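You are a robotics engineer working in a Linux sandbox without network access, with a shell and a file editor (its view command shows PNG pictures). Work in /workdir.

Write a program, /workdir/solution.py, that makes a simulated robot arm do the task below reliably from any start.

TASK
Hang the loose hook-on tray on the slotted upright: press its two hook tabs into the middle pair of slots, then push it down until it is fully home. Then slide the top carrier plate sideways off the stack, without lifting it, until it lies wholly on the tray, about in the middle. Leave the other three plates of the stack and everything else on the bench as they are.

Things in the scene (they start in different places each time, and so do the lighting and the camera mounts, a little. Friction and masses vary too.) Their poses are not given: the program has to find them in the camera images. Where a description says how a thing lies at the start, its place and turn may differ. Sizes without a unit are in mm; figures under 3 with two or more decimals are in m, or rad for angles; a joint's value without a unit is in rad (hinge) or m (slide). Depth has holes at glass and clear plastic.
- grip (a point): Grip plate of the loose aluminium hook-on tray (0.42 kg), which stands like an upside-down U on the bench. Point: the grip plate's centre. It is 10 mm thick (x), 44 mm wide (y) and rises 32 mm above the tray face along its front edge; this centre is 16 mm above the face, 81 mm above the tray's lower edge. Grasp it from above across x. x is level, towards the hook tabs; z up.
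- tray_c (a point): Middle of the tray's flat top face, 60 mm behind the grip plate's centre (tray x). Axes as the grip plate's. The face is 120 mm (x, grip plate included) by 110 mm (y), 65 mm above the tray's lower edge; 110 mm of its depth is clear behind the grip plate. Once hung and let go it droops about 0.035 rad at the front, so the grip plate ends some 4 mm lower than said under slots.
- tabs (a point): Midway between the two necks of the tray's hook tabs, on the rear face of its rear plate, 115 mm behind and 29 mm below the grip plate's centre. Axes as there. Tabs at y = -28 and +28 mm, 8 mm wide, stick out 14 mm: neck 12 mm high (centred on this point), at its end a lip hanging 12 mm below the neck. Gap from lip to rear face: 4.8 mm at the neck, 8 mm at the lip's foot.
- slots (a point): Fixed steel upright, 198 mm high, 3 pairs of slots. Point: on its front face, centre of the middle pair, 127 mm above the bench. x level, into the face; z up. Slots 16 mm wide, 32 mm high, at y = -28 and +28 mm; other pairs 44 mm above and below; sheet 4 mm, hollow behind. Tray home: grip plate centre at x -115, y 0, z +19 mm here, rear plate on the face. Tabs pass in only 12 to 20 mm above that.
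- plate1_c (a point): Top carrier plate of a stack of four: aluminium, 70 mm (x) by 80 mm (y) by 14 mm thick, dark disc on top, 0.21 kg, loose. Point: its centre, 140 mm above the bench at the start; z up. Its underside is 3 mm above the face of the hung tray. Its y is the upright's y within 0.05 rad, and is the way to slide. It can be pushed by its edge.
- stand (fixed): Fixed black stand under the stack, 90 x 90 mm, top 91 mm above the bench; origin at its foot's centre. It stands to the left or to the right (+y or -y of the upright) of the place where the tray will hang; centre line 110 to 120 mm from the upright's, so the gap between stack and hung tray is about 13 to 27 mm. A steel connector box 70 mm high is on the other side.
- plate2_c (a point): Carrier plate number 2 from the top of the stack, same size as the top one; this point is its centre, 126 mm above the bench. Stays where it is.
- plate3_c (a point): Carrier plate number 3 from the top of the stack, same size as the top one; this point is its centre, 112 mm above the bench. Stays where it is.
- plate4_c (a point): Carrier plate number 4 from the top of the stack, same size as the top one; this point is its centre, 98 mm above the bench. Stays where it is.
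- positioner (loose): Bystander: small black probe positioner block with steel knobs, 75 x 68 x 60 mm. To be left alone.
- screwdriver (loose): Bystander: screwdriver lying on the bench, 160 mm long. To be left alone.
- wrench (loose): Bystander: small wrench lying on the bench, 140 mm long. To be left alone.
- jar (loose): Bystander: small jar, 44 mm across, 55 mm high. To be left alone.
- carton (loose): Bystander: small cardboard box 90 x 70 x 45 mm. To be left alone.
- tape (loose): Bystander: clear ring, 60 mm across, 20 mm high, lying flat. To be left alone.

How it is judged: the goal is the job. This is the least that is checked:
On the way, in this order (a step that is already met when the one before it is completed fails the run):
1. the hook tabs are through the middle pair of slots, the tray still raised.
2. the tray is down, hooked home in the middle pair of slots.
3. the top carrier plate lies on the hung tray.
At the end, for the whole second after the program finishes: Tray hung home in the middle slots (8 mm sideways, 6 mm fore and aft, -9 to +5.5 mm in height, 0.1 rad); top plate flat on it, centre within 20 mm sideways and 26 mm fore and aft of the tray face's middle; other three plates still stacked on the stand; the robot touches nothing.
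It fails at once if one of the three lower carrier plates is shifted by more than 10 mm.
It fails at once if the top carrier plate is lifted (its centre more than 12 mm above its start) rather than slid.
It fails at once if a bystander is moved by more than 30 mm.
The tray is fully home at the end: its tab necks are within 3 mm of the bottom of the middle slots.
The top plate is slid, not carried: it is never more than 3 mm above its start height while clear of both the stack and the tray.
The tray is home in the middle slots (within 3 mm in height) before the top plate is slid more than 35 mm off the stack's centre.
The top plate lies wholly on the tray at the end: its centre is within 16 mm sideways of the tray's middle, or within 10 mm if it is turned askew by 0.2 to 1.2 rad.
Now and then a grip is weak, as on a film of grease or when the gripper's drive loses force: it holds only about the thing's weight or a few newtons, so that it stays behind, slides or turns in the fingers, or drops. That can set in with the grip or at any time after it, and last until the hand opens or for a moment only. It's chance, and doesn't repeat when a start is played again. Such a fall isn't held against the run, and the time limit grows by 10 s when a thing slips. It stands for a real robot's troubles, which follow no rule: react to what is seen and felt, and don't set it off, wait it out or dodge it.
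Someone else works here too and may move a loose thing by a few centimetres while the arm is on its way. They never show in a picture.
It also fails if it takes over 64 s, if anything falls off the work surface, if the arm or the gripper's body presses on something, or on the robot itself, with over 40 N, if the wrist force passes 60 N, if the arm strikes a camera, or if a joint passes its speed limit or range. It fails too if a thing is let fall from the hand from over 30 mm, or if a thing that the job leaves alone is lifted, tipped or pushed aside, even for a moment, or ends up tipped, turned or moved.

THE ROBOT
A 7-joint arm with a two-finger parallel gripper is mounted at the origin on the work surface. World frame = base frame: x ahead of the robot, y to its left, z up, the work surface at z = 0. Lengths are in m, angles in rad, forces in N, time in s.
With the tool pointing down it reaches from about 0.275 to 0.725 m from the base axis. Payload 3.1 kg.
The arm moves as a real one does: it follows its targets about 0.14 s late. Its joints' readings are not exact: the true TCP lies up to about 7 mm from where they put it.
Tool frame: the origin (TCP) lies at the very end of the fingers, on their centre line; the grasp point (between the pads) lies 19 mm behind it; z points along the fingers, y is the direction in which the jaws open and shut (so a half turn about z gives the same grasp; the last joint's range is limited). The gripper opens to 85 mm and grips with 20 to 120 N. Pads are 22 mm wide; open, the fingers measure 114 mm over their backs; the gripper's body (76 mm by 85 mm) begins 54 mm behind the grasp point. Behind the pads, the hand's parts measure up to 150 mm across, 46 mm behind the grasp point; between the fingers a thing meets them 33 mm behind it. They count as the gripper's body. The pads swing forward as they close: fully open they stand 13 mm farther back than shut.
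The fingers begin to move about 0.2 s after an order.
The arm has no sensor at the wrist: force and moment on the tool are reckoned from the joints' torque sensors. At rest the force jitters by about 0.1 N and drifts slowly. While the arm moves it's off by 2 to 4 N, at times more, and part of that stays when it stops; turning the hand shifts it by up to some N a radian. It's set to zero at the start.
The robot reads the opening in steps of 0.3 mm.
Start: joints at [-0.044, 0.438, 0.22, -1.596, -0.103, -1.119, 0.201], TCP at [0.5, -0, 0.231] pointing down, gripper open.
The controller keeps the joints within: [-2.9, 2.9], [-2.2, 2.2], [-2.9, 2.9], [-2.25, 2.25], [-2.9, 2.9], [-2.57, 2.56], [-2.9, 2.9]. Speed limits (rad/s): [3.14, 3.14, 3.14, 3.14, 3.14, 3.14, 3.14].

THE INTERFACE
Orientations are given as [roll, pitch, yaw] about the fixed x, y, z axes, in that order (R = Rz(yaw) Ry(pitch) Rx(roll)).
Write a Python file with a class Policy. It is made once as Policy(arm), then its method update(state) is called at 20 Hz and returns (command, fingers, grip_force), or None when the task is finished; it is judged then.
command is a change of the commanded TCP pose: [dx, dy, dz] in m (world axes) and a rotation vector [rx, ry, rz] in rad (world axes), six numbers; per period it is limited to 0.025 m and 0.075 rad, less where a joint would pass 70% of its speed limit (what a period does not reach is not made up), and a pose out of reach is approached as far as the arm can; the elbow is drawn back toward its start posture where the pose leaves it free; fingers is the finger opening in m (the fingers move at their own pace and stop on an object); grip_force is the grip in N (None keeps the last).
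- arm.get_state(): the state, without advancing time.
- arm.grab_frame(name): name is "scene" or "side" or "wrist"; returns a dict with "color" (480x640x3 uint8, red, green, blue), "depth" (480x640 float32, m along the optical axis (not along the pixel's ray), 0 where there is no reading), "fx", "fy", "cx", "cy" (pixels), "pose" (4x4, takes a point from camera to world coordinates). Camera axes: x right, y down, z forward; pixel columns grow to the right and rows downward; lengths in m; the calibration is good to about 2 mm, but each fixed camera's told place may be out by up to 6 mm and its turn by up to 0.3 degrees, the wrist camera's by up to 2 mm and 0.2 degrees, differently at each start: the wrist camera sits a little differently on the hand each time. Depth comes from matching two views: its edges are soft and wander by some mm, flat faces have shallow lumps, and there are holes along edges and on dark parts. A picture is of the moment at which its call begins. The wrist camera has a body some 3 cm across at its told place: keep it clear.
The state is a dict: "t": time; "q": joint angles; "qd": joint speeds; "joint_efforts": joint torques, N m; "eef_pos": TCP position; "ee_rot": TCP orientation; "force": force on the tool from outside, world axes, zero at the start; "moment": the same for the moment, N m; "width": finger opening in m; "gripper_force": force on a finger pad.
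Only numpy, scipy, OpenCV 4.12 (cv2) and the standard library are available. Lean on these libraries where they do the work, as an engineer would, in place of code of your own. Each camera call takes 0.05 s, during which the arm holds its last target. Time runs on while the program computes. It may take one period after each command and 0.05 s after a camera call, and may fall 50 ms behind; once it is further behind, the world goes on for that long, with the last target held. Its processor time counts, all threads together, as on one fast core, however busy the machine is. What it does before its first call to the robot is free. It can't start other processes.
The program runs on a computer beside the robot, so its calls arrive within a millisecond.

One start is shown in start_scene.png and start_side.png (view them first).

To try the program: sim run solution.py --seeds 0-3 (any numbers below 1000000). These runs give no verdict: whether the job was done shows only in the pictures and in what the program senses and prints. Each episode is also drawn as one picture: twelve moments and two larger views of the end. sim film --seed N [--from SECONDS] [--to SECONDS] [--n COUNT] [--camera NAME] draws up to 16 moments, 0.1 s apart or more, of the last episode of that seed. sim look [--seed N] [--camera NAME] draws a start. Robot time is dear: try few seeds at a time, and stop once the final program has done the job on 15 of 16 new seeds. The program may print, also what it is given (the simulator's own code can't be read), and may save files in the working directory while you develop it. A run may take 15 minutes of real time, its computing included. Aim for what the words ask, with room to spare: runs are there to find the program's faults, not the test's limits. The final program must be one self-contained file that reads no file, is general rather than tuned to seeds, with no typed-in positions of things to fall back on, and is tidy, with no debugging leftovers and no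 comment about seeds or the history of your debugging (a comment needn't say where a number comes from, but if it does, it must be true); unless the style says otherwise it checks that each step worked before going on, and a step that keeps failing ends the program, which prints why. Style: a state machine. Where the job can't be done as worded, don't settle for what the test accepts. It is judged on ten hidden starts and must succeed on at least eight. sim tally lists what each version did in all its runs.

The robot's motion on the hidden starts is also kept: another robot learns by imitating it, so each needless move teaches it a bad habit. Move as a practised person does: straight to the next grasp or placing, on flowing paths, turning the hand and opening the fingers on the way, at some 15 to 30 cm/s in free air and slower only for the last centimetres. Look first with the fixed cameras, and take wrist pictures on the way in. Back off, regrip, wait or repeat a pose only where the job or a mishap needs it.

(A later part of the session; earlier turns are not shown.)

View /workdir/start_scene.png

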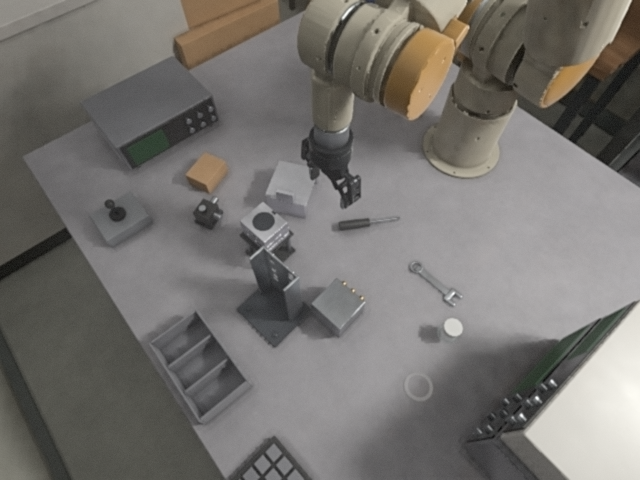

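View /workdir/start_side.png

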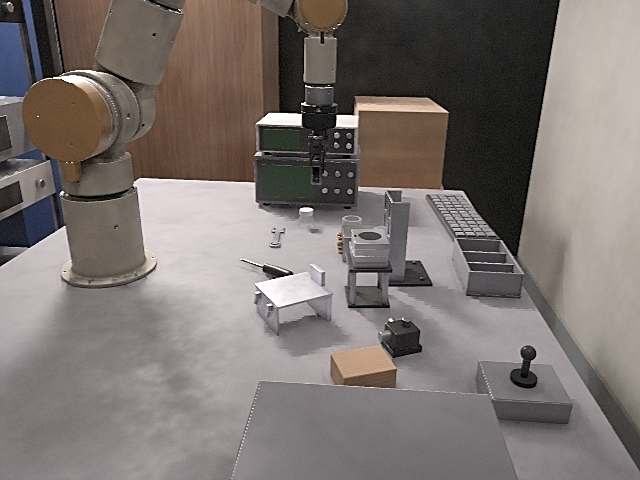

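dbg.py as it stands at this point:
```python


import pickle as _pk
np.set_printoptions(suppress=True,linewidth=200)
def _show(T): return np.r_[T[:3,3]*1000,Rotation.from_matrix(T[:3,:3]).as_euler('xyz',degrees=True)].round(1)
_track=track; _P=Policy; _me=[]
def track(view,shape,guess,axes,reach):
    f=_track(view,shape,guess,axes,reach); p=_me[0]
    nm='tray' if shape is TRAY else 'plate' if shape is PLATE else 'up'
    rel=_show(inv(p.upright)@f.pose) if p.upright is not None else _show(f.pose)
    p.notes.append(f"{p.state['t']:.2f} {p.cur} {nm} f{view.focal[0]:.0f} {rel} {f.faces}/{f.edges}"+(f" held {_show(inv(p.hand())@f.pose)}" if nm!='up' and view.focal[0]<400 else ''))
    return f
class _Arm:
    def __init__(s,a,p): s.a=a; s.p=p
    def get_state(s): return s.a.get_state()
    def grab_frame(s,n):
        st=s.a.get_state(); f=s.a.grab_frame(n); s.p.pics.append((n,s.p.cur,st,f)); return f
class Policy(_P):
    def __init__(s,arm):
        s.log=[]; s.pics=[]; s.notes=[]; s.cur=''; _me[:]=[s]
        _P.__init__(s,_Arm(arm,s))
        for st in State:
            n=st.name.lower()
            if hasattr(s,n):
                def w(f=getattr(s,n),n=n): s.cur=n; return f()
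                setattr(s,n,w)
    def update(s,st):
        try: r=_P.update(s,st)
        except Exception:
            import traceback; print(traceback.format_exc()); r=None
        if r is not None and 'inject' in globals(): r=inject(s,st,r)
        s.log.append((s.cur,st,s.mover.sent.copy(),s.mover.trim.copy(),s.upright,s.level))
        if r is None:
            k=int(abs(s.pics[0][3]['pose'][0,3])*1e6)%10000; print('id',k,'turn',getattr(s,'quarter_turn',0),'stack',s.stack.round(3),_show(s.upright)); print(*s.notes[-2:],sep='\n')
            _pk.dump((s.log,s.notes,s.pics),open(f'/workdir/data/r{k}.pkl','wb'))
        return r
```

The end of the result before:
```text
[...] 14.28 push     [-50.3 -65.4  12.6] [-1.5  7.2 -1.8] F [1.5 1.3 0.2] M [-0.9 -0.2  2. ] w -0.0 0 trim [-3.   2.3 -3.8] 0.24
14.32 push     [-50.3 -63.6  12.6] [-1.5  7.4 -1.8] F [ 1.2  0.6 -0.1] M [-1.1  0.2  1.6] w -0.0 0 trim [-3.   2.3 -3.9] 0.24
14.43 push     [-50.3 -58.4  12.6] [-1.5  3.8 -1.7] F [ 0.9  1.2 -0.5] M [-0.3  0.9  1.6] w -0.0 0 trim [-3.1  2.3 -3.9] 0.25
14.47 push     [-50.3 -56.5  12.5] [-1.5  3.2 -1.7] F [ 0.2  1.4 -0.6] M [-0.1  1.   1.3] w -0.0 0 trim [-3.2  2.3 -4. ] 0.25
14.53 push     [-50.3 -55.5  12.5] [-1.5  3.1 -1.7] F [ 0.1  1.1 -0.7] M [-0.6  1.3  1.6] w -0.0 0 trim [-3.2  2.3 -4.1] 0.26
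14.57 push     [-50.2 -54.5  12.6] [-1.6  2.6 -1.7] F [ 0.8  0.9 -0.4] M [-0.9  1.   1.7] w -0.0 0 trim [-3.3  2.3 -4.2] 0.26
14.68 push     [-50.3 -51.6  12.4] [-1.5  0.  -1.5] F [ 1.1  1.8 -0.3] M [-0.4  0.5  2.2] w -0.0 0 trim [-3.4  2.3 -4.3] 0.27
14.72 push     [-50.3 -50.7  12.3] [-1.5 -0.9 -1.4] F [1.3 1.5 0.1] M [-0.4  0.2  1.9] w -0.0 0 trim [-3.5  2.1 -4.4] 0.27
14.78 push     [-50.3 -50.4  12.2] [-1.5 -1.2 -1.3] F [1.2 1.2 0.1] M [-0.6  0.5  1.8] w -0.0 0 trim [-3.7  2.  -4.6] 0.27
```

```bash
cd /workdir; export OPENBLAS_NUM_THREADS=1; cat > t6.py <<'E'
import pickle,numpy as np,cv2
from scipy.optimize import least_squares
from scipy.signal import lfilter
np.set_printoptions(suppress=True,linewidth=200,precision=2)
D=[]
for k in (9010,1803):
    log,notes,pics=pickle.load(open(f'data/r{k}.pkl','rb')); log=log[:-1]
    t=np.array([l[1]['t'] for l in log]); p=np.array([l[1]['eef_pos'] for l in log]); c=np.array([l[2][:3]+l[3][:3] for l in log])
    c+= np.array([.5,0,.231])-p[0]
    ta=np.r_[t[1:]-.05,t[-1]]
    D.append((t,ta,p,c,log)); print(p[:3]*1000)
def pred(x,t,ta,c):
    g=np.arange(0,t[-1]+.01,.005); u=c[np.clip(np.searchsorted(ta,g+1e-6)-1,0,None)]; u0=u[0]; u=u-u0
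    for tau in x[1:]:
        a=np.exp(-.005/tau); u=lfilter([1-a],[1,-a],u,axis=0)
    return np.c_[[np.interp(t-x[0],g,v) for v in u.T]].T+u0
for x0 in ([.05,.08],[.05,.04,.05]):
    r=least_squares(lambda x:np.concatenate([(pred(x,t,ta,c)-p).ravel() for t,ta,p,c,_ in D]),x0,loss='soft_l1',f_scale=.001); print(r.x*1000,r.fun.std()*1000)
im=np.full((900,1700,3),255,np.uint8)
for j,(t,ta,p,c,log) in enumerate(D):
    e=(p-pred(r.x,t,ta,c))*1000
    for i in range(3):
        y0=75+150*(3*j+i)
        for d in(-2,0,2): cv2.line(im,(0,y0-d*15),(1700,y0-d*15),(200,200,200))
        cv2.polylines(im,[np.c_[t*100,y0-e[:,i]*15].astype(np.int32)],False,[(0,0,255),(0,150,0),(255,0,0)][i])
    for a,b in zip(log,log[1:]):
        if a[0]!=b[0]: x=int(b[1]['t']*100); cv2.line(im,(x,450*j),(x,450*j+450),(0,0,0)); cv2.putText(im,b[0],(x,450*j+15),0,.45,(0,0,0))
cv2.imwrite('pics/p.png',im)
for l in D[1][4]:
    if 7<l[1]['t']<8.8: print(round(l[1]['t'],2),l[1]['q']*1000%1000,l[1]['qd']*100)
E
python3 t6.py
```

View /workdir/pics/p.png

```text
[[495.97   0.65 225.75]
 [495.98   0.45 225.8 ]
 [495.99   0.63 225.77]]
[[495.97   0.65 225.75]
 [496.01   0.53 225.82]
 [495.99   0.45 225.8 ]]
[142.66  27.15] 1.6380809766143776
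[128.3   21.78  22.05] 1.6347484234249763
7.03 [ 91.77 565.83 494.9  368.42 729.12 987.98 907.75] [ -1.26  30.33   2.88  50.35 -14.17 -24.22  -5.37]
7.08 [ 91.33 580.73 496.08 393.46 722.24 976.78 904.71] [ -0.2   28.57   1.82  48.21 -12.8  -20.53  -6.57]
7.12 [ 91.49 593.89 496.66 415.22 716.92 967.69 901.3 ] [  0.51  23.6    0.34  38.01  -8.29 -15.7   -6.83]
7.22 [ 91.12 609.61 496.39 439.76 712.76 956.76 895.3 ] [-0.13  7.29 -0.28 11.22 -1.23 -7.1  -4.12]
7.28 [ 91.42 611.75 496.4  443.53 712.7  953.81 893.21] [ 1.34  2.11 -0.21  5.15  0.73 -4.55 -4.4 ]
7.33 [ 92.13 612.41 495.47 446.15 712.9  951.75 891.21] [ 0.85  1.16 -3.82  6.18  0.24 -4.24 -3.47]
7.38 [ 92.13 613.35 492.49 450.29 712.79 949.25 889.74] [-0.09  2.97 -8.14 10.59 -0.86 -5.95 -2.26]
7.42 [ 92.71 615.48 488.18 456.43 712.53 945.87 888.74] [ 3.06  5.52 -8.29 13.72 -0.12 -7.26 -1.99]
7.47 [ 95.13 618.79 484.68 463.81 712.57 942.26 887.81] [ 6.39  7.65 -5.75 15.54  0.11 -6.92 -1.7 ]
7.53 [ 98.74 623.07 482.31 471.74 712.24 938.82 887.04] [ 7.85  9.4  -4.07 16.17 -2.29 -6.79 -1.39]
7.58 [102.56 627.97 480.55 479.97 710.94 935.16 886.12] [ 7.17 10.17 -3.15 16.83 -2.32 -7.75 -2.32]
7.62 [105.77 633.13 479.03 488.67 709.97 930.98 884.81] [ 5.66 10.39 -2.97 17.98 -1.44 -8.82 -2.77]
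7.67 [108.18 638.33 477.55 497.99 709.21 926.44 883.31] [ 4.14 10.37 -3.   19.16 -1.6  -9.23 -3.14]
7.72 [109.99 643.53 476.1  507.79 708.29 921.76 881.69] [ 3.25 10.39 -2.74 19.82 -2.02 -9.38 -3.3 ]
7.78 [111.49 648.68 474.81 517.78 707.32 917.03 880.01] [ 2.81 10.25 -2.4  20.03 -1.82 -9.51 -3.42]
7.83 [112.86 653.72 473.72 527.67 706.46 912.32 878.32] [ 2.65  9.9  -2.01 19.58 -1.67 -9.39 -3.41]
7.88 [114.2  658.6  472.74 537.22 705.71 907.75 876.64] [ 2.65  9.46 -1.93 18.55 -1.35 -8.96 -3.36]
7.92 [115.53 663.19 471.76 546.21 705.1  903.43 874.99] [ 2.67  8.86 -2.03 17.32 -1.09 -8.36 -3.25]
7.97 [116.9  667.36 470.65 554.34 704.85 898.42 872.37] [  2.77   7.59  -2.9   13.34   2.05 -11.97  -5.38]
8.03 [118.44 671.14 469.29 560.58 705.35 892.7  870.71] [  3.24   7.3   -2.68  11.65   0.93 -10.5   -2.25]
8.07 [120.08 674.36 467.75 565.66 705.77 888.27 869.4 ] [ 3.3   5.66 -3.33  9.19  0.86 -8.02 -2.69]
8.18 [123.31 678.48 464.26 572.38 706.3  882.71 867.26] [ 2.38  2.46 -2.5   3.99  0.18 -3.37 -2.43]
8.22 [123.61 679.21 463.95 574.64 706.81 880.34 863.86] [-0.7   0.53  0.02  6.26  3.61 -6.63 -9.76]
8.28 [123.11 679.01 463.51 578.14 709.93 877.05 859.38] [-1.08 -0.81 -1.18  6.95  7.36 -6.33 -7.92]
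8.32 [122.94 678.89 462.77 580.88 713.34 874.81 856.18] [ 0.8   0.42 -2.38  3.85  5.45 -2.14 -5.41]
8.38 [123.36 679.35 461.12 582.14 715.71 874.67 853.48] [ 0.48  1.59 -3.93  1.73  4.76  0.84 -4.67]
8.43 [123.51 680.62 458.95 582.78 717.77 875.45 851.45] [ 0.35  3.43 -5.    0.86  1.98  2.07 -3.37]
8.47 [123.43 682.64 456.05 583.24 718.19 876.55 849.79] [-0.48  4.42 -6.73  0.62  0.42  3.07 -3.38]
8.53 [123.63 685.02 452.57 583.   719.42 879.16 847.46] [ 2.3   5.37 -6.06 -0.47  3.32  7.21 -3.63]
8.57 [125.72 687.91 449.54 582.86 720.56 882.93 847.63] [ 4.66  5.67 -6.19 -0.56  0.89  6.88 -0.95]
8.62 [127.61 690.77 446.26 582.7  721.34 886.31 846.49] [ 3.35  5.91 -6.65 -0.03  2.11  6.66 -3.04]
8.68 [129.61 693.81 442.93 582.54 722.19 889.85 845.66] [ 4.39  6.11 -6.62 -0.43  1.28  7.14 -0.76]
8.72 [131.7  696.81 439.61 582.34 722.86 893.38 845.  ] [ 3.9   5.86 -6.61 -0.32  1.55  6.9  -1.97]
8.78 [133.62 699.69 436.37 582.22 723.67 896.75 844.12] [ 3.86  5.67 -6.38 -0.26  1.54  6.69 -1.37]
scipy/optimize/_lsq/least_squares.py:235: RuntimeWarning: overflow encountered in square
  z = (f / f_scale) ** 2
```

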